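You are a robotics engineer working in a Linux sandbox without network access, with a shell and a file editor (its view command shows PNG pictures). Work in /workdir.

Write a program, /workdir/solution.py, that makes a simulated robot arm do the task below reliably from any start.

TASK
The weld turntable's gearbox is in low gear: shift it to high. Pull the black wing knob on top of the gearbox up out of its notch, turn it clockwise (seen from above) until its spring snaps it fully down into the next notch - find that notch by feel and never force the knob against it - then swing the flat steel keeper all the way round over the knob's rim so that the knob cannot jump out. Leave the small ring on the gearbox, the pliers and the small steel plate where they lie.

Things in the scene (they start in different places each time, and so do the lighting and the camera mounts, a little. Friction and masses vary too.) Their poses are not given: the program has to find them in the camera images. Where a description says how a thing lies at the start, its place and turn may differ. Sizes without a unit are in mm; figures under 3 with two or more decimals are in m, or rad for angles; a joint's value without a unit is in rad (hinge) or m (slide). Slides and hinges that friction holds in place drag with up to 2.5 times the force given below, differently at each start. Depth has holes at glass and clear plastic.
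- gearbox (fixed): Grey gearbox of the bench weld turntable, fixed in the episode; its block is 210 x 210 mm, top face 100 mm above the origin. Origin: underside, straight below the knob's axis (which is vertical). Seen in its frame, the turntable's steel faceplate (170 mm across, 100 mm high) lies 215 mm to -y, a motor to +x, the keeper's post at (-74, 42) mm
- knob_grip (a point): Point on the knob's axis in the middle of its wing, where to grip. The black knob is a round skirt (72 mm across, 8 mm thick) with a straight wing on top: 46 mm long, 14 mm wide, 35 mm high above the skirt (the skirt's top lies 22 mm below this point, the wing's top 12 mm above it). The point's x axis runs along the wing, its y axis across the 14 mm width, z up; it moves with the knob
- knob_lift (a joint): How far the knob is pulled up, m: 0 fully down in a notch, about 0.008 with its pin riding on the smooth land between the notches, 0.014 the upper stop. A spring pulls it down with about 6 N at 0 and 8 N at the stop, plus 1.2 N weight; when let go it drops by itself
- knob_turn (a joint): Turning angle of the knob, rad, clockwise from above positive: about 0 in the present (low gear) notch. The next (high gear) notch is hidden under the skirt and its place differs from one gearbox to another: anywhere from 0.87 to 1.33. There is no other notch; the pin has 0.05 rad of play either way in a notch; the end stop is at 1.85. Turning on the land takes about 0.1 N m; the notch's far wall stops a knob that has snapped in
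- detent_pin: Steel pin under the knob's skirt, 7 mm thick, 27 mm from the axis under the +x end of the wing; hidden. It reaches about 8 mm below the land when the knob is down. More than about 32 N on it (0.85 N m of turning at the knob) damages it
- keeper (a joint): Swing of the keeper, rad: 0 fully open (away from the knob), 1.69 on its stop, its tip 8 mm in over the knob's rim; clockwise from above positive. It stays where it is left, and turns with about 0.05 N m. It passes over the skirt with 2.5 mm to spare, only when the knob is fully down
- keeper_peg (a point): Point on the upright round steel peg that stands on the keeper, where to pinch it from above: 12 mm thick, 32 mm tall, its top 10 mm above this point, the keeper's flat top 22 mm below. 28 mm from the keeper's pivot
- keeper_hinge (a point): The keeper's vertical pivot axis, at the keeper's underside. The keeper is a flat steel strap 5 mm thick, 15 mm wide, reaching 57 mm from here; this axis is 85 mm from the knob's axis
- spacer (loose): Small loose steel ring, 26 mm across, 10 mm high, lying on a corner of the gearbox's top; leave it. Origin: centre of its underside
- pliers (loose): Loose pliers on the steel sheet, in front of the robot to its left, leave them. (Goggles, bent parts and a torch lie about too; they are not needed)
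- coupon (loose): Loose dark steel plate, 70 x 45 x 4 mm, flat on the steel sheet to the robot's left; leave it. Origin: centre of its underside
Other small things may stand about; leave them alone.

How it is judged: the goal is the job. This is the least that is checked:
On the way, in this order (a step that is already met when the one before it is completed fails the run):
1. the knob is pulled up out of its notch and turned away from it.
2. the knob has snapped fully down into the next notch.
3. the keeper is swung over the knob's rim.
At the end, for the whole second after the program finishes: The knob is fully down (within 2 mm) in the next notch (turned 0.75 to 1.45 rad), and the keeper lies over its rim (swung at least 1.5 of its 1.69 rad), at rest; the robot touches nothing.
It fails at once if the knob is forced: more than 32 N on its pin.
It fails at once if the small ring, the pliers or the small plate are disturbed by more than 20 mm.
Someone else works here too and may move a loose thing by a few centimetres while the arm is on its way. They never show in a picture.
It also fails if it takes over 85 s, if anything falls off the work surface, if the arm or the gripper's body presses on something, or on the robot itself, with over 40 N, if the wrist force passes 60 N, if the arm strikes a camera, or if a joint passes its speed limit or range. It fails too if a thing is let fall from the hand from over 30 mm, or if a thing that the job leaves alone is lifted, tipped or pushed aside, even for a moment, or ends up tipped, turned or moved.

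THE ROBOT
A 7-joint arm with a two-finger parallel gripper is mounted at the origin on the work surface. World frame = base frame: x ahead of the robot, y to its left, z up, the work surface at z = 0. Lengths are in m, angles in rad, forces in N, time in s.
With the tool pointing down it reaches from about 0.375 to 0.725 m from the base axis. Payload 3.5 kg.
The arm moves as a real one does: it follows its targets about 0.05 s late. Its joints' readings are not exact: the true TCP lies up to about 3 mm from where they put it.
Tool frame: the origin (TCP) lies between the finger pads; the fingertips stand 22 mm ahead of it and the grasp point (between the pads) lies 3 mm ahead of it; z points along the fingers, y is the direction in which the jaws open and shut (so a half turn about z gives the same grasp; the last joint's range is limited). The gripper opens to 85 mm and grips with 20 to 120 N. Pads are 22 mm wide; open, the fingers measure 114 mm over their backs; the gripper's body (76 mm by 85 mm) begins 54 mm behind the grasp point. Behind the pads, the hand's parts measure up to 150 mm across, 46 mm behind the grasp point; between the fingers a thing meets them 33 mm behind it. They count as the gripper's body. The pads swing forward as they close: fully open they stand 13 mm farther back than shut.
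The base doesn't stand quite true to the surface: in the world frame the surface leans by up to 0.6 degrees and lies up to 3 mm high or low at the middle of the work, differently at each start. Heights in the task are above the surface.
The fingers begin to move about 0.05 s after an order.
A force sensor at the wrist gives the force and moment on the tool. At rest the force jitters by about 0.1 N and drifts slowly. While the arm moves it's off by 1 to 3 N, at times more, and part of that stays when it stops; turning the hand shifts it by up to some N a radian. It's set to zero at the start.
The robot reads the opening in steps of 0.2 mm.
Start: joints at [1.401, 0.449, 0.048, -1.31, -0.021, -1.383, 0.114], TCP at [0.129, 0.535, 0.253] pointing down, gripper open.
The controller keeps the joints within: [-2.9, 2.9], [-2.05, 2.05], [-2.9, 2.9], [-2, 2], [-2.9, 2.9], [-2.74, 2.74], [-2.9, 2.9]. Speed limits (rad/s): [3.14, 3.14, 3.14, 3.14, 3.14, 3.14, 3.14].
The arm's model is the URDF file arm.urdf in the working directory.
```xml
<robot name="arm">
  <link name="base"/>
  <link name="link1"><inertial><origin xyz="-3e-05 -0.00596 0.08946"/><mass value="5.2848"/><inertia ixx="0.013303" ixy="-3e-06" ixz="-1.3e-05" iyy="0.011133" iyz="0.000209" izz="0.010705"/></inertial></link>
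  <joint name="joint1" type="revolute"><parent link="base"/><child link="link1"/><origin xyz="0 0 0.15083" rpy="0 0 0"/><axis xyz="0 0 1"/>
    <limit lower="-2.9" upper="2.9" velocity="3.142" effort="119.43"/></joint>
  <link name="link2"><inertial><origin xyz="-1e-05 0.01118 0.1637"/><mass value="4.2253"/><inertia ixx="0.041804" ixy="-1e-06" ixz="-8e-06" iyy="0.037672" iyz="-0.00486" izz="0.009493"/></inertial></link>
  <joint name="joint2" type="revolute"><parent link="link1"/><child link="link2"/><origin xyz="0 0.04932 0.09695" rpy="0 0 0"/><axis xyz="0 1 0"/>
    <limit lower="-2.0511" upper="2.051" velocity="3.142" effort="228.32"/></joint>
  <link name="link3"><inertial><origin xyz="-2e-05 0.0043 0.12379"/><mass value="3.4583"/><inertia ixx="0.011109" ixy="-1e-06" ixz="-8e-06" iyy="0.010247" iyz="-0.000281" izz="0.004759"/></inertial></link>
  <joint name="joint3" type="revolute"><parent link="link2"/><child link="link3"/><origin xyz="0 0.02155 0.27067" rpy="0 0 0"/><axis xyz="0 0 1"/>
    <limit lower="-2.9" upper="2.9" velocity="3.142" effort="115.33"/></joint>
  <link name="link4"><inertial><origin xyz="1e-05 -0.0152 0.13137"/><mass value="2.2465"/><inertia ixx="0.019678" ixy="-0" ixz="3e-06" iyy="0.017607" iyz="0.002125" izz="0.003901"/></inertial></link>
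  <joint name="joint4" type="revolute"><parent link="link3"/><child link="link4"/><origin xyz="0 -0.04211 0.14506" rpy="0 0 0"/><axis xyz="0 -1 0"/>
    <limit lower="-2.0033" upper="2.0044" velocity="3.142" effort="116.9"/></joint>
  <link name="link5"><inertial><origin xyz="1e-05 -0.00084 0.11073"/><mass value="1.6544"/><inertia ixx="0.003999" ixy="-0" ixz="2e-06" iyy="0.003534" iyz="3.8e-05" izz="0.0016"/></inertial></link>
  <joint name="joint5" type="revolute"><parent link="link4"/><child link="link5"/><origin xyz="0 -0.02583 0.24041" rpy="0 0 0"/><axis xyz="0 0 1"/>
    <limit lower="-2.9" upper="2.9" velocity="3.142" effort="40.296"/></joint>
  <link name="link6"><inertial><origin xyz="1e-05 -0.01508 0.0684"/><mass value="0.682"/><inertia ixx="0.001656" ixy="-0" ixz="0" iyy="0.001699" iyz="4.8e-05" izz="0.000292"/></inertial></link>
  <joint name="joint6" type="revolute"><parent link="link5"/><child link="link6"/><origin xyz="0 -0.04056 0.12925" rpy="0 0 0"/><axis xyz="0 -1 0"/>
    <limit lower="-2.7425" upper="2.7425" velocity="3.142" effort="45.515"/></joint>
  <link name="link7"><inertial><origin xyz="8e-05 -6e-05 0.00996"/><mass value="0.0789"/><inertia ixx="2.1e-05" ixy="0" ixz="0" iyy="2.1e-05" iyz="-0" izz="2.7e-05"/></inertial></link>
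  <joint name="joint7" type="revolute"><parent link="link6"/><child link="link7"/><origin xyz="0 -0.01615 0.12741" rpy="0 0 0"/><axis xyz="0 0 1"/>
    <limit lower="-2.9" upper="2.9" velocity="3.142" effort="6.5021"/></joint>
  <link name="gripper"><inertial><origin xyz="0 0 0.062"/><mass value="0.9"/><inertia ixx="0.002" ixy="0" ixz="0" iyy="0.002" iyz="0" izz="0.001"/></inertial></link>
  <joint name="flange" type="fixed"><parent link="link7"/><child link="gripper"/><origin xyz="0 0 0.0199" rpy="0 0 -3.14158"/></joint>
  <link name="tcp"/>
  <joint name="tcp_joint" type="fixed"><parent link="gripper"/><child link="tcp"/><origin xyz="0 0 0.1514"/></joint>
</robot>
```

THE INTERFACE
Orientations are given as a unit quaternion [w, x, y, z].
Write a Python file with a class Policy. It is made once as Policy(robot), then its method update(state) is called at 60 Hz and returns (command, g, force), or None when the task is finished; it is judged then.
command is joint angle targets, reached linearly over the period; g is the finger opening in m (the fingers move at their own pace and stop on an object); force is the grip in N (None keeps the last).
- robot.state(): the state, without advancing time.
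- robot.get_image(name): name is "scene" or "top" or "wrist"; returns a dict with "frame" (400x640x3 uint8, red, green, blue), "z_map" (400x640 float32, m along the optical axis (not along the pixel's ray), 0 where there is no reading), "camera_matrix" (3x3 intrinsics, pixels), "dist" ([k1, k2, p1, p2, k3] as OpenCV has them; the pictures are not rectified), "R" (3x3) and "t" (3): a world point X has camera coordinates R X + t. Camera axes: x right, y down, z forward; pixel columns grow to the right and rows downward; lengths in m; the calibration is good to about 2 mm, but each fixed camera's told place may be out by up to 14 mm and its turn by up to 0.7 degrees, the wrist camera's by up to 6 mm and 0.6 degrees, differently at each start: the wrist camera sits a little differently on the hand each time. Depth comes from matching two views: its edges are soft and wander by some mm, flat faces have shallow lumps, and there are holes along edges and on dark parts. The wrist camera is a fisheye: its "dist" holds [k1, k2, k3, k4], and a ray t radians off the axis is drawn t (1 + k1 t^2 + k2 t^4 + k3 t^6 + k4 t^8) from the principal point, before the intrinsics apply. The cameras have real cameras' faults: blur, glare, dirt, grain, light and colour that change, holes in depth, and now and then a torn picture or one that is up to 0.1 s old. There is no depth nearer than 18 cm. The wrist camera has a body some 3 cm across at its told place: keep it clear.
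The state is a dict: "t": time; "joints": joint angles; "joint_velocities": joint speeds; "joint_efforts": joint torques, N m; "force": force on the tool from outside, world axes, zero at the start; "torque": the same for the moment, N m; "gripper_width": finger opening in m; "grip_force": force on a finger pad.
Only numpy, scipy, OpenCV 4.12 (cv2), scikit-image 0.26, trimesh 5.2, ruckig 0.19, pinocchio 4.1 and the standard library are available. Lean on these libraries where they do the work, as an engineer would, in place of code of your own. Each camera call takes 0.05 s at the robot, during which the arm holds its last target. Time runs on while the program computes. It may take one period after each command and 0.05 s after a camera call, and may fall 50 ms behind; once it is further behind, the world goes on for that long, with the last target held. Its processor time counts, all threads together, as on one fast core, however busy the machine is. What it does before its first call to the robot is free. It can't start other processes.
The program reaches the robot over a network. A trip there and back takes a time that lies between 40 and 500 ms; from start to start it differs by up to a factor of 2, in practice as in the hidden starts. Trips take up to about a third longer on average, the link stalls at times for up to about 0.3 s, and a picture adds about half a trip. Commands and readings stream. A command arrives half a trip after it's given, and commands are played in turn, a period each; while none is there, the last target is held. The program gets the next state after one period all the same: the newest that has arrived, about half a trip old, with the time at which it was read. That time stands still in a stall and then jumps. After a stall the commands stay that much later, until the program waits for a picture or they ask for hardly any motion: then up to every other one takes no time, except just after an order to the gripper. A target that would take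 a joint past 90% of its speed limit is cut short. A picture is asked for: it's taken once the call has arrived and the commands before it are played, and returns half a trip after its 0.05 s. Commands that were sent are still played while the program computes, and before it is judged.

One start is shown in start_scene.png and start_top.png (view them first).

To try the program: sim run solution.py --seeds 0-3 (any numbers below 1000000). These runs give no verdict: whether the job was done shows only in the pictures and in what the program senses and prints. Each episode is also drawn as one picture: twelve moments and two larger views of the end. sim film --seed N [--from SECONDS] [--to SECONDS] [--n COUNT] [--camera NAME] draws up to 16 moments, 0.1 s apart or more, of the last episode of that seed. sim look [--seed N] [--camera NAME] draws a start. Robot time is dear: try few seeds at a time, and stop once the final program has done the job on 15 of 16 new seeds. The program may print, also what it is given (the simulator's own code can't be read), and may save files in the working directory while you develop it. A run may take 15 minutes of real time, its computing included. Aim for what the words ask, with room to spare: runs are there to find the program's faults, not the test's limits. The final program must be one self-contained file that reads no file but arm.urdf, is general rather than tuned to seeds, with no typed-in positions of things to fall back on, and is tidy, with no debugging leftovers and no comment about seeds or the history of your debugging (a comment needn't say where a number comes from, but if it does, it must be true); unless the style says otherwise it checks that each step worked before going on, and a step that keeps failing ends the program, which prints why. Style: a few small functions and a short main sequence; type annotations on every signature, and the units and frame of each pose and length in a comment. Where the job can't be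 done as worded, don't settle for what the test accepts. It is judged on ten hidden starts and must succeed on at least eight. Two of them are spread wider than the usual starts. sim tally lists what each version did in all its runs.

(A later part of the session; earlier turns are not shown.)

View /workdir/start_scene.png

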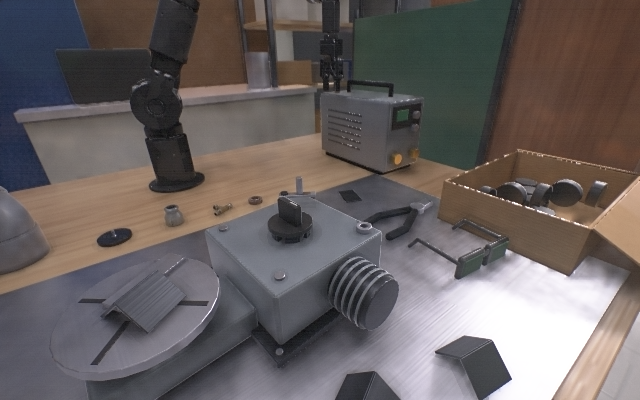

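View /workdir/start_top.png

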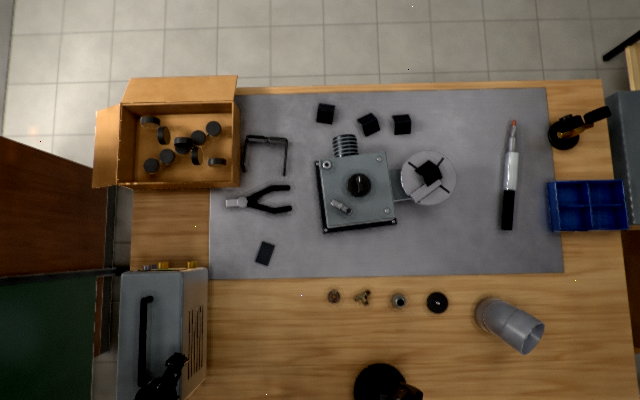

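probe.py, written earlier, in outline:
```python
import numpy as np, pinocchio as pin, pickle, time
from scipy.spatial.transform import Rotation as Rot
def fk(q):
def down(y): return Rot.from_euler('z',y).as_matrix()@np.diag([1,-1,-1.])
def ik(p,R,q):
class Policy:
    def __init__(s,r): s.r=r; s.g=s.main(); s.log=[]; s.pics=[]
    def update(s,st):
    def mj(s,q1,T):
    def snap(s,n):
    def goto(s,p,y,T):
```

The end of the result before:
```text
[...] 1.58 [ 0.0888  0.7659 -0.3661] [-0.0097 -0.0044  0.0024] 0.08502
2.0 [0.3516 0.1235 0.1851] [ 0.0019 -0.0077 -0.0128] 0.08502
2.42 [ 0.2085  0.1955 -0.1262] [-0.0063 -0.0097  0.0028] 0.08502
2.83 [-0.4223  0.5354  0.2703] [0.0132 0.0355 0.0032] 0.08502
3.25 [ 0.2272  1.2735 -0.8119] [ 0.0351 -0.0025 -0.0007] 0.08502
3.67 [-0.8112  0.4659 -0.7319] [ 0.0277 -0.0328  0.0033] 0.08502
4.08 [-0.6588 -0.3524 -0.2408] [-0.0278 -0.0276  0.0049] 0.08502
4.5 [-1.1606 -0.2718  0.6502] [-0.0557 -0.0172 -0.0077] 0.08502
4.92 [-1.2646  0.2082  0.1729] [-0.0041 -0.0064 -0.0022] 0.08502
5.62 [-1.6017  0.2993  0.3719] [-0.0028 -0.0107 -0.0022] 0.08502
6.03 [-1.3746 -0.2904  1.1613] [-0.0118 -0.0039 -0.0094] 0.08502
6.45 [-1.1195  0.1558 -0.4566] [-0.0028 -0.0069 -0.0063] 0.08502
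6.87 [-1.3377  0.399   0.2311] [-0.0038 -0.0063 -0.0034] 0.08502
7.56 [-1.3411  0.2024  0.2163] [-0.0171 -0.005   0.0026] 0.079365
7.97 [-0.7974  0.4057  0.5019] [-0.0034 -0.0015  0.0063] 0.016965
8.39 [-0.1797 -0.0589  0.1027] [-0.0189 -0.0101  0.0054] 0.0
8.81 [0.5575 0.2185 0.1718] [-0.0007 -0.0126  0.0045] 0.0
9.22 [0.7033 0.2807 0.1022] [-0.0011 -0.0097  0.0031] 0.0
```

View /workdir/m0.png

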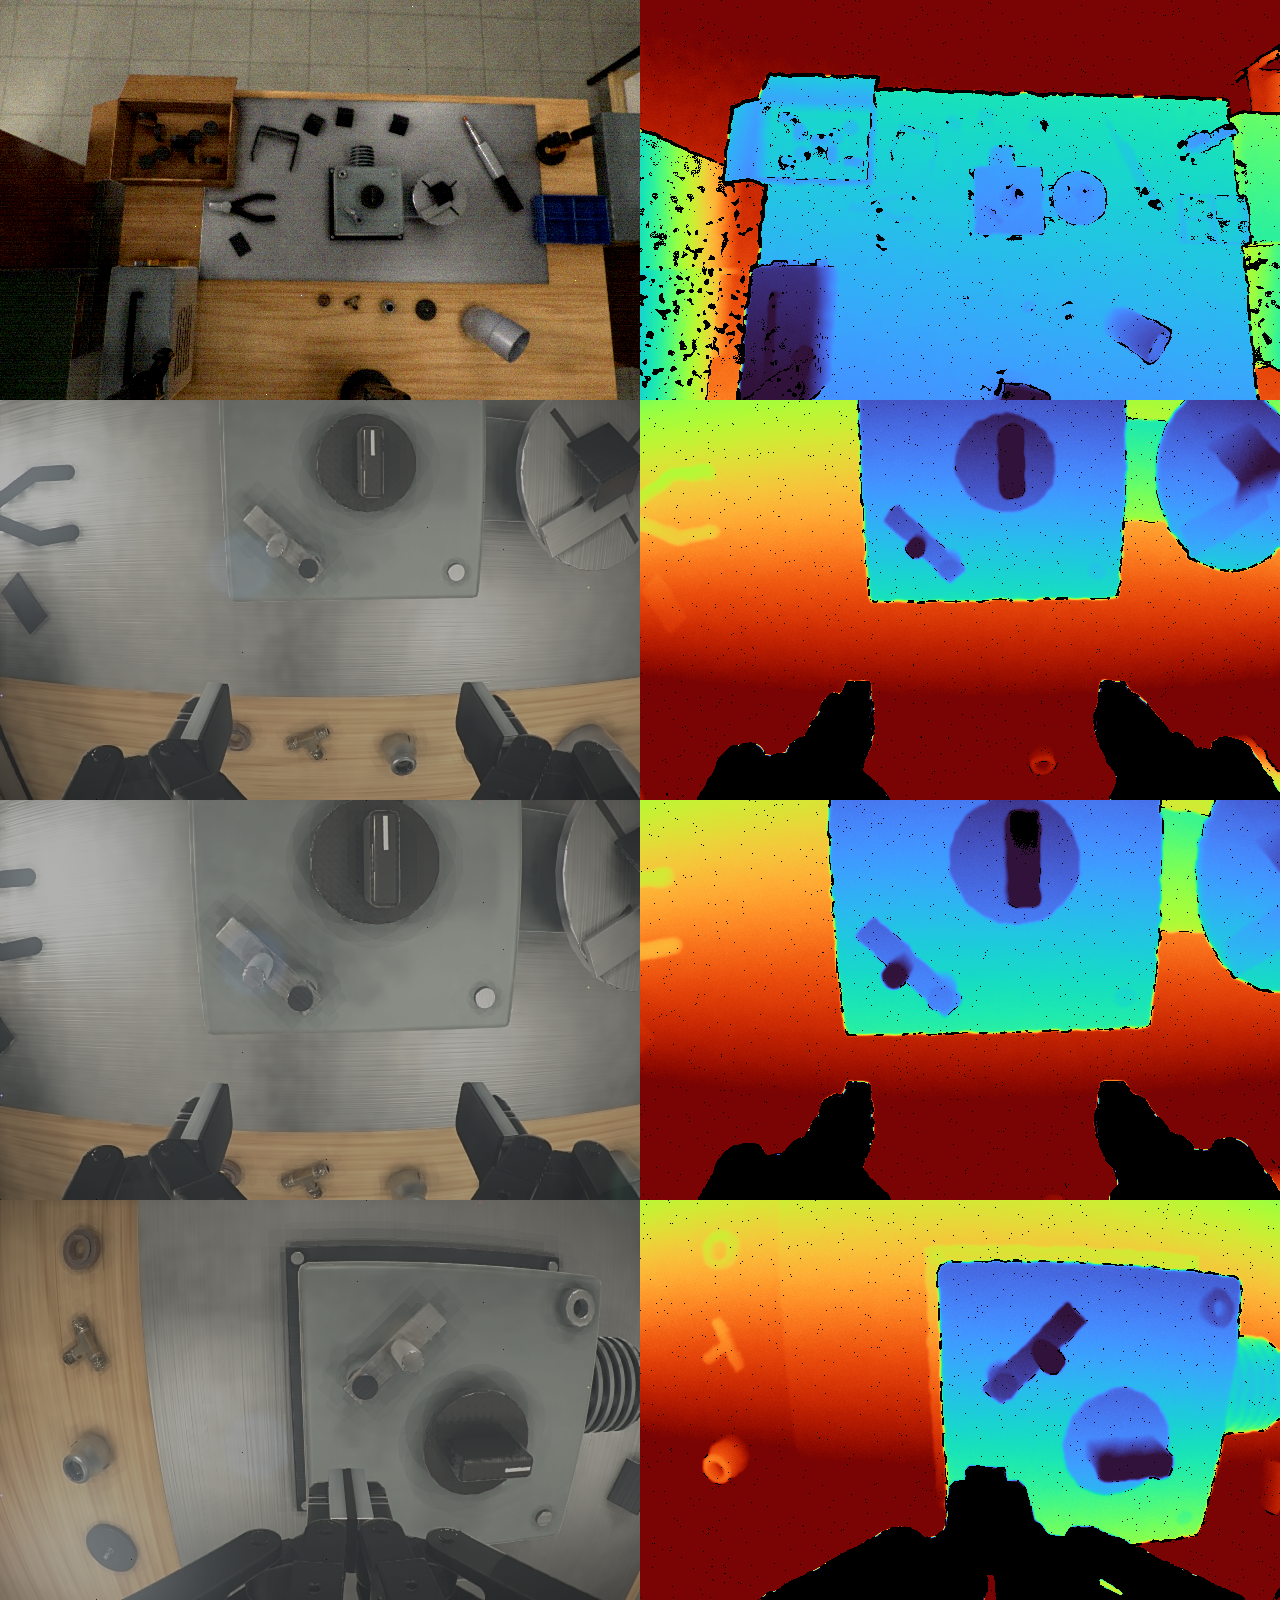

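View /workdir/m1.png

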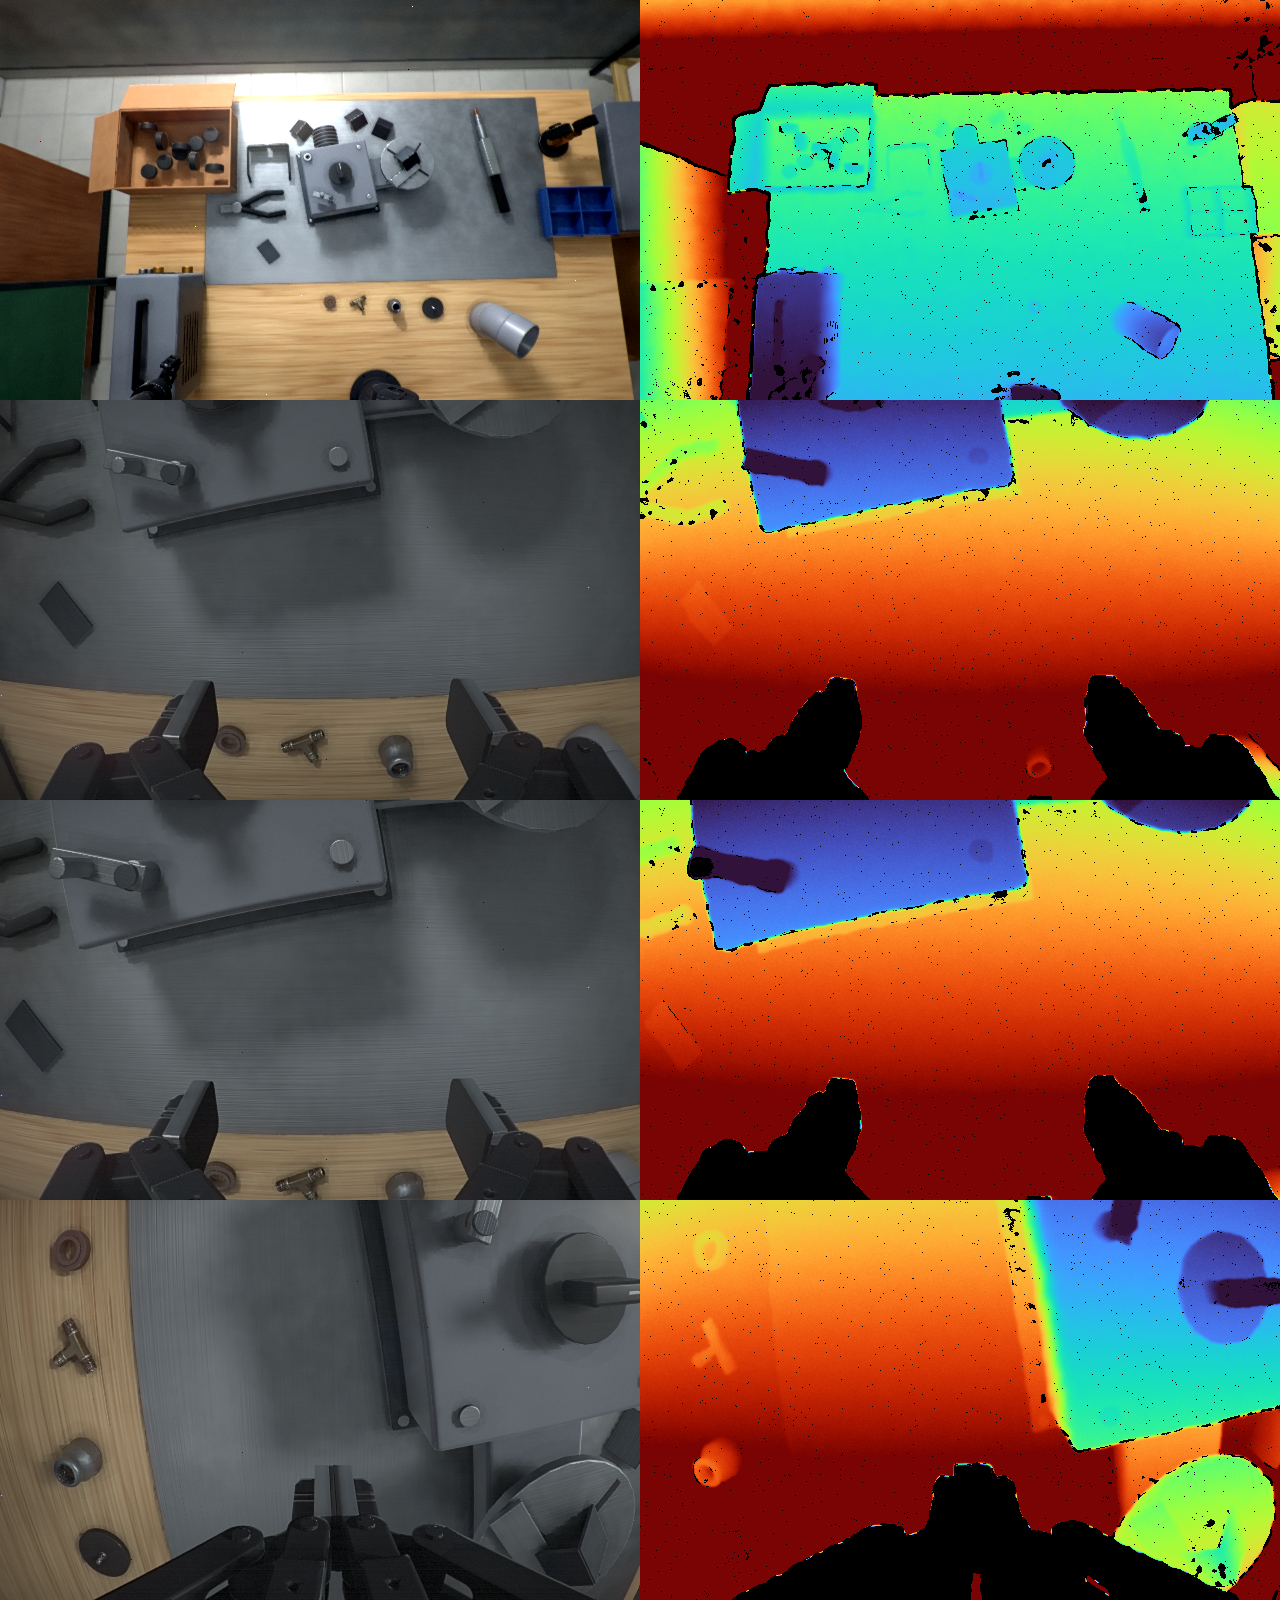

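```bash
cd /workdir; cat > v2.py <<'E'
import pickle,glob,cv2,numpy as np
np.set_printoptions(precision=4,suppress=True,linewidth=150)
def cloud(n,im):
    z=im['z_map']; v,u=np.nonzero(z>0); px=np.c_[u,v].astype(float)[:,None]
    f=cv2.fisheye.undistortPoints if n=='wrist' else cv2.undistortPoints
    r=f(px,im['camera_matrix'],np.array(im['dist']))[:,0]
    return (np.c_[r,np.ones(len(r))]*z[v,u,None]-im['t'])@im['R'], im['frame'][v,u]
if __name__=='__main__':
  rows=[]
  for k,f in enumerate(sorted(glob.glob('data/p_*'))):
    P,L=pickle.load(open(f,'rb')); row=[]
    c=[(.57,0.03),(.64,.1)][k]
    for i in (0,3,5):
        n,im,st,q=P[i]; X,col=cloud(n,im); s=.0005
        ij=np.round((c-X[:,:2])/s+300).astype(int); ok=(ij>=0).all(1)&(ij<600).all(1)
        H=np.zeros((600,600),'f4'); np.maximum.at(H,tuple(ij[ok].T),X[ok,2]); H=cv2.dilate(H,np.ones((7,7) if n=='top' else (2,2)))
        row.append(cv2.applyColorMap(np.clip((H-.08)/.085*255,0,255).astype('u1'),cv2.COLORMAP_TURBO))
        h,e=np.histogram(X[ok,2],np.arange(.085,.17,.001)); print(n,{int(round(a*1000)):b for a,b in zip(e.tolist(),h.tolist()) if b>15})
    rows.append(np.hstack(row))
  cv2.imwrite('m.png',np.vstack(rows))
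E
python v2.py
```

View /workdir/m.png

```text
top {101: 19, 102: 22, 103: 36, 104: 27, 105: 55, 106: 64, 107: 118, 108: 243, 109: 315, 110: 428, 111: 526, 112: 476, 113: 440, 114: 330, 115: 215, 116: 150, 117: 91, 118: 62, 119: 33, 120: 22, 121: 20, 122: 16, 123: 19, 126: 19, 127: 16, 128: 20, 129: 27, 130: 31, 131: 33, 132: 35, 133: 29, 134: 28, 135: 26, 137: 17, 139: 16}
wrist {85: 35, 86: 46, 87: 32, 88: 43, 89: 27, 90: 29, 91: 32, 92: 55, 93: 71, 94: 71, 95: 113, 96: 111, 97: 107, 98: 171, 99: 1346, 100: 9505, 101: 17975, 102: 9101, 103: 1286, 104: 261, 105: 185, 106: 123, 107: 86, 108: 79, 109: 95, 110: 79, 111: 74, 112: 70, 113: 69, 114: 73, 115: 81, 116: 69, 117: 86, 118: 81, 119: 89, 120: 143, 121: 562, 122: 2105, 123: 2052, 124: 555, 125: 122, 126: 85, 127: 79, 128: 146, 129: 378, 130: 493, 131: 205, 132: 82, 133: 133, 134: 167, 135: 60, 136: 31, 137: 27, 138: 29, 139: 23, 140: 20, 141: 29, 143: 23, 144: 28, 145: 33, 146: 31, 147: 23, 148: 34, 149: 40, 150: 42, 151: 34, 152: 37, 153: 80, 154: 64, 155: 200, 156: 510, 157: 460, 158: 106, 159: 22, 160: 27, 161: 63, 162: 74, 163: 25}
wrist {85: 24, 86: 39, 87: 43, 88: 47, 89: 62, 90: 72, 91: 96, 92: 126, 93: 166, 94: 172, 95: 225, 96: 242, 97: 274, 98: 484, 99: 1464, 100: 8895, 101: 20678, 102: 17097, 103: 4774, 104: 642, 105: 291, 106: 318, 107: 196, 108: 202, 109: 188, 110: 215, 111: 291, 112: 322, 113: 250, 114: 106, 115: 96, 116: 96, 117: 89, 118: 104, 119: 133, 120: 148, 121: 358, 122: 1686, 123: 2390, 124: 714, 125: 159, 126: 138, 127: 146, 128: 171, 129: 456, 130: 982, 131: 575, 132: 187, 133: 287, 134: 331, 135: 145, 136: 90, 137: 90, 138: 81, 139: 78, 140: 93, 141: 75, 142: 91, 143: 65, 144: 93, 145: 74, 146: 84, 147: 76, 148: 90, 149: 98, 150: 87, 151: 90, 152: 83, 153: 118, 154: 150, 155: 198, 156: 451, 157: 605, 158: 161, 159: 32, 160: 42, 161: 113, 162: 172, 163: 44}
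top {85: 185, 86: 290, 87: 346, 88: 387, 89: 446, 90: 444, 91: 427, 92: 368, 93: 227, 94: 158, 95: 108, 96: 76, 97: 49, 98: 34, 99: 37, 100: 29, 102: 17, 103: 17, 104: 21, 105: 16, 106: 25, 107: 37, 108: 39, 109: 37, 110: 39, 111: 30, 112: 32, 113: 29, 115: 18, 116: 20, 117: 17}
wrist {85: 16, 86: 25, 87: 20, 88: 28, 89: 23, 90: 29, 91: 27, 92: 33, 93: 26, 94: 42, 95: 34, 96: 42, 97: 52, 98: 56, 99: 83, 100: 93, 101: 153, 102: 790, 103: 5063, 104: 10814, 105: 6316, 106: 965, 107: 170, 108: 177, 109: 104, 110: 56, 111: 56, 112: 40, 113: 26, 114: 32, 115: 37, 116: 32, 117: 38, 118: 32, 119: 31, 120: 33, 121: 33, 122: 40, 123: 37, 124: 94, 125: 177, 126: 125, 127: 42, 128: 37, 129: 40, 130: 44, 131: 53, 132: 121, 133: 239, 134: 153, 135: 84, 136: 119, 137: 142, 138: 61, 141: 18, 143: 17, 146: 17, 148: 17, 149: 19, 151: 19, 154: 19, 161: 16, 163: 25, 164: 52, 165: 55, 166: 17}
wrist {85: 91, 86: 113, 87: 70, 88: 114, 89: 88, 90: 112, 91: 113, 92: 102, 93: 133, 94: 136, 95: 142, 96: 170, 97: 185, 98: 278, 99: 282, 100: 419, 101: 1043, 102: 5460, 103: 15549, 104: 15043, 105: 3762, 106: 364, 107: 183, 108: 250, 109: 151, 110: 79, 111: 69, 112: 79, 113: 69, 114: 71, 115: 69, 116: 66, 117: 93, 118: 74, 119: 94, 120: 96, 121: 133, 122: 151, 123: 680, 124: 2427, 125: 2053, 126: 412, 127: 95, 128: 90, 129: 75, 130: 77, 131: 134, 132: 246, 133: 209, 134: 95, 135: 107, 136: 211, 137: 203, 138: 60, 139: 44, 140: 34, 141: 28, 142: 32, 143: 34, 144: 26, 145: 50, 146: 38, 147: 39, 148: 40, 149: 26, 150: 49, 151: 44, 152: 42, 153: 33, 154: 47, 155: 59, 156: 78, 157: 203, 158: 443, 159: 275}
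```

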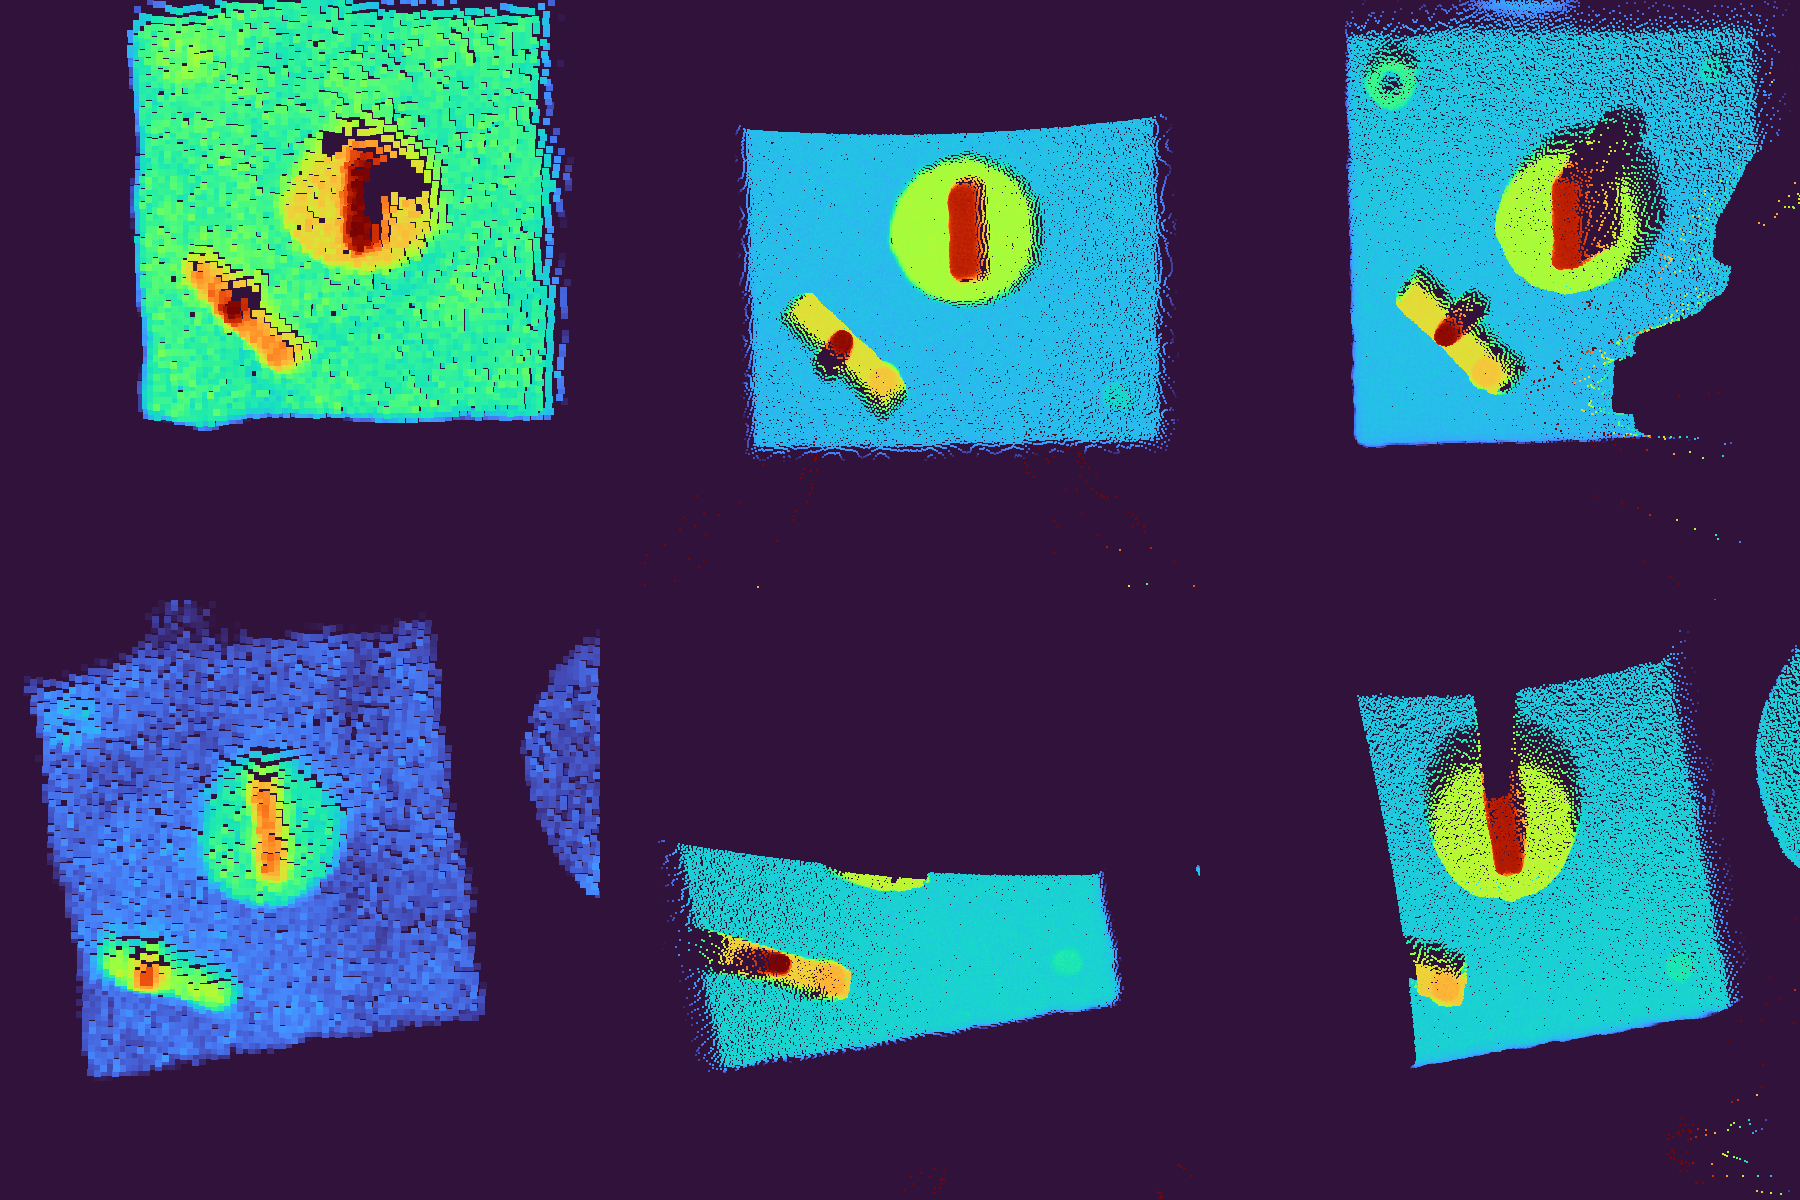

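```bash
cd /workdir; cat > head.py <<'E'
"""Shift the weld turntable's gearbox to high gear and secure the knob with its keeper.

Units are m, rad, s, N and N m. "World" is the robot's base frame. The "box frame" has its origin
where the knob's axis meets the gearbox's top face, z up that axis, the faceplate towards -y.
Yaws are anticlockwise from above; the knob's turn and the keeper's swing are clockwise.
"""
from collections import deque
from collections.abc import Callable, Generator
from typing import Any, NamedTuple

import cv2
import numpy as np
import pinocchio as pin
from scipy.optimize import least_squares

Command = tuple[np.ndarray, float, float]  # joint targets (rad), finger opening (m), grip (N)
Steps = Generator[Command, None, Any]  # yields one command per control period

PERIOD = 1 / 60  # s

# The gearbox: lengths in m, box frame.
BLOCK_SIDE, BLOCK_HEIGHT = 0.210, 0.100
FACEPLATE_Y, FACEPLATE_RADIUS = -0.215, 0.085
SKIRT_RADIUS, SKIRT_TOP, WING_TOP, WING_WIDTH = 0.036, 0.021, 0.055, 0.014
HINGE = np.array([-0.074, 0.042])
PEG_ARM, PEG_TOP, PEG_WIDTH = 0.028, 0.0605, 0.012
KEEPER_SHUT_YAW = float(np.arctan2(-HINGE[1], -HINGE[0]))  # rad, box frame: aimed at the knob's axis
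KEEPER_STOP = 1.69  # rad of swing

# The hand: TCP heights in m, box frame.
VIEW_Z = 0.150  # keeps everything beyond the wrist camera's least depth
KNOB_Z = SKIRT_TOP + 0.032  # fingertips 10 mm above the skirt
PEG_Z = PEG_TOP + 0.002  # fingertips 12 mm above the keeper
VIEW_REACH = 0.67  # m from the base axis, the farthest the hand goes at VIEW_Z
OPENING = 0.036  # m


class Failure(Exception):
    """A step did not work; the message says why."""


class Sight(NamedTuple):
    """What one wrist picture shows."""

    box: pin.SE3  # box frame in the world, m
    lift: float  # of the knob, m
    turn: float  # of the knob, rad
    swing: float  # of the keeper, rad; NaN if its peg is hidden


def yawed(yaw: float) -> np.ndarray:
    """Rotation matrix for `yaw` (rad) about z."""
    return pin.rpy.rpyToMatrix(0.0, 0.0, float(yaw))


def wrap(angle: float, period: float, centre: float = 0.0) -> float:
    """`angle` moved by whole periods to lie nearest `centre` (all rad)."""
    return float((angle - centre + period / 2) % period - period / 2 + centre)


def point_cloud(image: dict, undistort: Callable[..., np.ndarray]) -> np.ndarray:
    """The picture's depth readings as N x 3 points (m, world)."""
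    rows, cols = np.nonzero(image["z_map"])
    pixels = np.c_[cols, rows].astype(float)[:, None]
    rays = undistort(pixels, np.asarray(image["camera_matrix"]), np.asarray(image["dist"]))[:, 0]
    in_camera = np.c_[rays, np.ones(len(rays))] * image["z_map"][rows, cols, None]
    return (in_camera - image["t"]) @ image["R"]


def find_gearbox(image: dict) -> pin.SE3:
    """Rough box frame (m, world): match the outline of block and faceplate in the top picture."""
    cell, span, half = 0.005, 1.1, 66  # grid cell (m), grid half-size (m), template half-size (cells)
    points = point_cloud(image, cv2.undistortPoints)
    points = points[(np.abs(points[:, :2]) < span).all(axis=1)]
    top_z = np.median(points[np.abs(points[:, 2]) < 0.04, 2]) + BLOCK_HEIGHT  # m, world
    raised = points[(points[:, 2] > top_z - 0.02) & (points[:, 2] < top_z + 0.07)]
    edges = np.arange(-span, span, cell)
    grid = (np.histogram2d(raised[:, 0], raised[:, 1], (edges, edges))[0] > 0).astype(np.float32)
    cells = np.stack(np.mgrid[-half:half + 1, -half:half + 1], axis=-1) * cell
    matches = []
    for yaw in np.radians(np.arange(-180, 180, 4)):
        local = cells @ yawed(yaw)[:2, :2]  # m, box frame
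        outside = np.minimum(np.abs(local).max(axis=-1) - BLOCK_SIDE / 2,
                             np.hypot(local[..., 0], local[..., 1] - FACEPLATE_Y) - FACEPLATE_RADIUS)
        template = np.select([outside < 0, outside < 0.04], [1, -1]) / np.sum(outside < 0)
        _, score, _, at = cv2.minMaxLoc(cv2.matchTemplate(grid, template.astype(np.float32), cv2.TM_CCORR))
        matches.append((score, yaw, at))
    score, yaw, (col, row) = max(matches)
    if score < 0.6:
        raise Failure(f"no gearbox in the top picture (best match {score:.2f})")
    return pin.SE3(yawed(yaw), np.r_[edges[[row + half, col + half]] + cell / 2, top_z])


def in_frame(frame: pin.SE3, points: np.ndarray) -> np.ndarray:
    """World points (m) in the coordinates of `frame` (m, world)."""
    return (points - frame.translation) @ frame.rotation


def layer(points: np.ndarray, z: float, depth: float, radius: float, name: str) -> np.ndarray:
    """The points within `depth` of height `z` and within `radius` of the z axis (m, their frame)."""
    found = points[(np.abs(points[:, 2] - z) < depth) & (np.hypot(points[:, 0], points[:, 1]) < radius)]
    if len(found) < 40:
        raise Failure(f"the wrist camera does not see the {name}")
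    return found


def outline(points: np.ndarray) -> np.ndarray:
    """The xy of the point farthest from the z axis in each 3 degree sector (m, the points' frame)."""
    xy = points[np.argsort(-np.hypot(points[:, 0], points[:, 1])), :2]
    sector = np.degrees(np.arctan2(xy[:, 1], xy[:, 0])) // 3
    return xy[np.unique(sector, return_index=True)[1]]


def fit(misfit: Callable[[np.ndarray], np.ndarray], guess: list[float]) -> np.ndarray:
    """Parameters that minimise the distances `misfit` (m), paying little heed to outliers."""
    rough = least_squares(misfit, guess, loss="soft_l1", f_scale=0.001).x
    return least_squares(misfit, rough, loss="cauchy", f_scale=0.001).x


def fit_block(points: np.ndarray, guess: pin.SE3) -> pin.SE3:
    """Box frame (m, world) from the plane and the square edge of the top face in world `points`."""
    local = layer(in_frame(guess, points), 0.0, 0.02, 0.17, "gearbox")
    middle = layer(local, 0.0, 0.02, 0.09, "gearbox")[::20]
    a, b, c = fit(lambda p: middle[:, :2] @ p[:2] + p[2] - middle[:, 2], [0.0, 0.0, 0.0])
    level = guess * pin.SE3(pin.exp3(np.array([b, -a, 0.0])), np.array([0.0, 0.0, c]))
    face = layer(in_frame(level, points), 0.0, 0.003, 0.17, "gearbox")
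    edge = outline(face[np.abs(face[:, :2]).max(axis=1) < BLOCK_SIDE / 2 + 0.015])
    x, y, yaw = fit(lambda p: np.abs((edge - p[:2]) @ yawed(p[2])[:2, :2]).max(axis=1) - BLOCK_SIDE / 2,
                    [0.0, 0.0, 0.0])
    return level * pin.SE3(yawed(yaw), np.array([x, y, 0.0]))


def read_wrist(image: dict, guess: pin.SE3) -> Sight:
    """Measure gearbox, knob and keeper in a wrist picture; `guess` is the rough box frame (m, world)."""
    points = point_cloud(image, cv2.fisheye.undistortPoints)
    block = fit_block(points, fit_block(points, guess))
    local = in_frame(block, points)
    skirt_z = np.median(layer(local, SKIRT_TOP + 0.006, 0.012, SKIRT_RADIUS - 0.004, "knob")[:, 2])
    rim = outline(layer(local, skirt_z, 0.002, SKIRT_RADIUS + 0.006, "knob"))
    x, y = fit(lambda p: np.linalg.norm(rim - p, axis=1) - SKIRT_RADIUS, [0.0, 0.0])
    if np.hypot(x, y) > 0.005:
        raise Failure("the knob is not seen in the middle of the gearbox")
    box = block * pin.SE3(np.eye(3), np.array([x, y, 0.0]))
    local, lift = in_frame(box, points), float(skirt_z - SKIRT_TOP)
    wing = layer(local, WING_TOP + lift, 0.003, SKIRT_RADIUS, "knob's wing")
    along = np.linalg.eigh(np.cov(wing[:, :2].T))[1][:, 1]
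    turn = wrap(-np.arctan2(along[1], along[0]), np.pi, 0.9)
    peg = np.median(layer(local - np.r_[HINGE, 0.0], PEG_TOP, 0.003, PEG_ARM + PEG_WIDTH, "peg"), axis=0)
    swing = wrap(KEEPER_STOP + KEEPER_SHUT_YAW - np.arctan2(peg[1], peg[0]), 2 * np.pi)
    print('DBG',np.round(box.translation*1e3,1),np.round(pin.rpy.matrixToRpy(box.rotation),4),np.round([x*1e3,y*1e3,lift*1e3,turn,swing,np.hypot(*peg[:2])*1e3],3))
    return Sight(box, lift, turn, swing)
E
cat > t.py <<'E'
from head import *
import pickle,glob,time
np.set_printoptions(precision=4,suppress=True,linewidth=150)
for f in sorted(glob.glob('data/p_*')):
    P,L=pickle.load(open(f,'rb')); t=time.process_time(); g=find_gearbox(P[0][1]); print(g.translation,pin.rpy.matrixToRpy(g.rotation),time.process_time()-t)
    for i in (3,4,5):
        t=time.process_time()
        try: read_wrist(P[i][1],g)
        except Failure as e: print(e)
        print(time.process_time()-t)
    q=P[3][3]
    for s in L:
        if 4.4<s['t']<5.7 and round(s['t']*60)%5==0: print(s['t'],s['joints']-q)
E
python t.py
```

```text
[0.6125 0.0025 0.1101] [ 0.     -0.      0.0698] 0.6236447810000001
the knob is not seen in the middle of the gearbox
0.32428548300000015
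DBG [605.8  -1.2 101.6] [-0.0013 -0.0052  0.0224] [ 2.231 -2.555  0.421 -0.033  0.389 28.441]
0.41546057000000003
the knob is not seen in the middle of the gearbox
0.37469504399999964
4.4167 [ 0.0131 -0.0026  0.008   0.0029 -0.0041 -0.003   0.0012]
4.5 [ 0.0047 -0.0015  0.0035  0.0014 -0.0018 -0.0014  0.0003]
4.5833 [ 0.0007 -0.0008  0.0011  0.0005 -0.0006 -0.0005 -0.0001]
4.6667 [-0.0003 -0.0004  0.0003  0.0002 -0.0001 -0.0001 -0.0002]
4.75 [ 0.     -0.0002  0.0003  0.0001  0.     -0.0001 -0.0002]
4.8333 [ 0.001  -0.0001  0.0002  0.0001  0.     -0.     -0.0002]
4.9167 [ 0.0025 -0.0001  0.0001  0.0001  0.     -0.     -0.0002]
5.0 [ 0.0037 -0.      0.0001  0.0001  0.0003 -0.     -0.0002]
5.0833 [ 0.0027 -0.      0.0001  0.0001  0.0003 -0.     -0.0002]
5.3333 [ 0.0035 -0.0001 -0.      0.0001  0.0003 -0.     -0.0002]
5.4167 [ 0.0037 -0.0001 -0.0001  0.0001  0.0003 -0.     -0.0002]
5.5 [ 0.0037 -0.0001 -0.0001 -0.0002  0.0003  0.0003 -0.0002]
5.5833 [ 0.0037  0.0006 -0.0001 -0.0027  0.0003  0.0036 -0.0002]
5.6667 [ 0.0037  0.0026 -0.0004 -0.0101  0.001   0.0127 -0.0011]
[0.6675 0.1175 0.0911] [ 0.     -0.      0.2094] 0.7564358090000001
the wrist camera does not see the knob's wing
0.31476702000000056
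the wrist camera does not see the knob
0.31853349100000017
the knob is not seen in the middle of the gearbox
0.3661315529999998
4.4167 [ 0.0604 -0.0046  0.0317  0.0108 -0.0151 -0.0112  0.0054]
4.5 [ 0.0361 -0.0035  0.0199  0.0073 -0.0098 -0.0073  0.0032]
4.5833 [ 0.019  -0.0023  0.0112  0.0043 -0.0057 -0.0042  0.0016]
4.6667 [ 0.0081 -0.0014  0.0055  0.0022 -0.0028 -0.0021  0.0006]
4.75 [ 0.0021 -0.0007  0.0021  0.001  -0.0011 -0.0009 -0.    ]
4.8333 [-0.0002 -0.0004  0.0006  0.0004 -0.0003 -0.0003 -0.0002]
4.9167 [-0.0003 -0.0002  0.0003  0.0002  0.     -0.0001 -0.0002]
5.0 [-0.0001 -0.0001  0.0003  0.0002  0.0001 -0.0001 -0.0003]
5.0833 [ 0.0001 -0.0001  0.0003  0.0001  0.0001 -0.     -0.0002]
5.1667 [ 0.0003 -0.      0.0003  0.0001  0.0001 -0.     -0.0003]
5.25 [ 0.0006 -0.      0.0001  0.      0.0001 -0.     -0.0002]
5.5833 [ 0.0016 -0.     -0.      0.      0.0001 -0.     -0.0002]
5.6667 [ 0.0019 -0.     -0.      0.      0.0001 -0.     -0.0002]
```

```bash
cd /workdir; python - <<'E'
s=open('head.py').read()
s=s.replace('''    x, y, yaw = fit(lambda p: np.abs((edge - p[:2]) @ yawed(p[2])[:2, :2]).max(axis=1) - BLOCK_SIDE / 2,
                    [0.0, 0.0, 0.0])''','''    x, y, yaw, _ = fit(lambda p: np.abs((edge - p[:2]) @ yawed(p[2])[:2, :2]).max(axis=1) - p[3],
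                       [0.0, 0.0, 0.0, BLOCK_SIDE / 2])''')
open('head.py','w').write(s)
E
cat > exp.py <<'E'

import pickle,time
DOWN=np.diag([1.,-1,-1])
def hand(box,xy,z,yaw): return box*pin.SE3(yawed(yaw)@DOWN,np.r_[xy,z])
class Policy:
    def __init__(s,r):
        s.r=r; s.g=s.wrap(); s.log=[]; s.pics=[]; s.tag=''
        s.M=pin.buildModelFromUrdf('arm.urdf'); s.D=s.M.createData(); s.F=s.M.getFrameId('tcp')
    def fk(s,q):
        pin.framesForwardKinematics(s.M,s.D,np.asarray(q,float)); return s.D.oMf[s.F].copy()
    def ik(s,X):
        q=s.q.copy(); fr=[0,1,3,4,5,6]
        for _ in range(3):
            e=pin.log6(s.fk(q).actInv(X)).vector
            J=pin.computeFrameJacobian(s.M,s.D,q,s.F)[:,fr]
            q[fr]+=np.linalg.solve(J,e)
        return q
    def update(s,st):
        s.st=st; c=next(s.g,None); s.log.append((s.tag,st,s.q.copy())); return c
    def wrap(s):
        try: yield from s.main()
        except Failure as e: print(e)
        pickle.dump((s.pics,s.log,s.box.homogeneous),open(f'data/e_{time.time():.3f}.pk','wb'))
    def wait(s,T):
        for i in range(int(T*60)): yield s.q,s.w,30
    def snap(s,n):
        im=s.r.get_image(n); s.pics.append((n,im)); return im
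    def go(s,X,T,w=.7):
        A=s.fk(s.q); n=int(T*60)
        for i in range(1,n+1):
            u=i/n; u=u*u*(3-2*u); s.q=s.ik(pin.SE3.Interpolate(A,X,u)); yield s.q,s.w,30
        yield from s.wait(w)
    def main(s):
        s.q=np.array(s.st['joints']); s.w=.085
        s.box=g=find_gearbox(s.snap('top'))
        X=s.fk(s.q); X.translation[2]+=.07
        yield from s.go(X,.8,0); s.w=OPENING
        yield from s.go(hand(g,[0,0],.2,np.pi/2),3,0)
        yield from s.go(hand(g,[0,0],VIEW_Z,np.pi/2),.8)
        a=read_wrist(s.snap('wrist'),g);a=read_wrist(s.snap('wrist'),g)
        yield from s.go(hand(g,[0,0],VIEW_Z,-np.pi/2+.01),2.2)
        b=read_wrist(s.snap('wrist'),g);b=read_wrist(s.snap('wrist'),g)
        s.box=B=pin.SE3.Interpolate(a.box,b.box,.5)
        yield from s.go(hand(B,[0,0],.1,0),1.3,0)
        s.tag='down';yield from s.go(hand(B,[0,0],KNOB_Z,0),1.5,1); s.snap('wrist'); s.snap('scene')
        s.tag='grip';s.w=0; yield from s.wait(1.5); s.snap('wrist')
        s.tag='lift';yield from s.go(hand(B,[0,0],KNOB_Z+.011,0),1.5,1)
        for d in ([.0005,0],[-.0005,0],[0,.0005],[0,-.0005],[0,0]):
            s.tag=str(d);yield from s.go(hand(B,d,KNOB_Z+.011,0),.5,.8)
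        s.tag='turn'
        for i in range(240):
            s.q=s.ik(hand(B,[0,0],KNOB_Z+.011,-i/480)); yield s.q,s.w,30
            if abs(s.st['torque'][2])>.45: return
        yield from s.wait(1); s.tag='lower'; z=.011
        while z>.005 and s.st['force'][2]<3:
            z-=.0007/60; s.q=s.ik(hand(B,[0,0],KNOB_Z+z,-.5)); yield s.q,s.w,30
        s.tag='back';z+=.0005; yield from s.go(hand(B,[0,0],KNOB_Z+z,-.5),.5,1)
        s.tag='seek'; t=.5
        while t<1.45 and abs(s.st['torque'][2])<.4:
            t+=.06/60; s.q=s.ik(hand(B,[0,0],KNOB_Z+z,-t)); yield s.q,s.w,30
        s.tag='end';yield from s.go(hand(B,[0,0],KNOB_Z+z,-t+.06),.5,1)
        s.tag='open';s.w=OPENING; yield from s.wait(1)
        yield from s.go(hand(B,[0,0],VIEW_Z,-t+.06),1.5); read_wrist(s.snap('wrist'),B)
E
cat head.py exp.py > e1.py; sim run e1.py --seeds 1-2
cat > l.py <<'E'
import pickle,glob,sys,numpy as np,pinocchio as pin
from probe import fk
np.set_printoptions(precision=2,suppress=True,linewidth=170,sign=' ',floatmode='fixed')
def show(f,step,skip=('',)):
    P,L,B=pickle.load(open(f,'rb')); B=pin.SE3(B); print(f)
    for tag,st,q in L[::step]:
        if tag in skip: continue
        o=[]
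        for qq in (q,st['joints']):
            X=B.actInv(fk(qq)); o+=[X.translation*1e3,'%.3f'%-np.arctan2(X.rotation[1,0],X.rotation[0,0])]
        print(tag[:12],'%.2f'%st['t'],*o,'F',st['force']@B.rotation,'T',st['torque']@B.rotation,'%.1f %.0f'%(st['gripper_width']*1e3,st['grip_force']))
if __name__=='__main__':
    for f in sys.argv[2:]: show(f,int(sys.argv[1]))
E
ls data
```

```text
seed 1: ran (7.51 s, 0.36 s of it while the program computed)
  peaks (forces smoothed over 0.04 s; joint_speed as a share of its limit): {'wrist_N': 1.07, 'joint_speed': 0.31}
  printed:
    the knob is not seen in the middle of the gearbox
seed 2: ran (7.4 s, 0.38 s of it while the program computed)
  peaks (forces smoothed over 0.04 s; joint_speed as a share of its limit): {'wrist_N': 1.21, 'joint_speed': 0.32}
  printed:
    the knob is not seen in the middle of the gearbox
seed 1 drawn, picture: /workdir/pics/film_4_1.png
seed 2 drawn, picture: /workdir/pics/film_4_2.png
2 run
e_1799214770.063.pk
e_1799214770.408.pk
p_1799188560.740.pk
p_1799188561.438.pk
```

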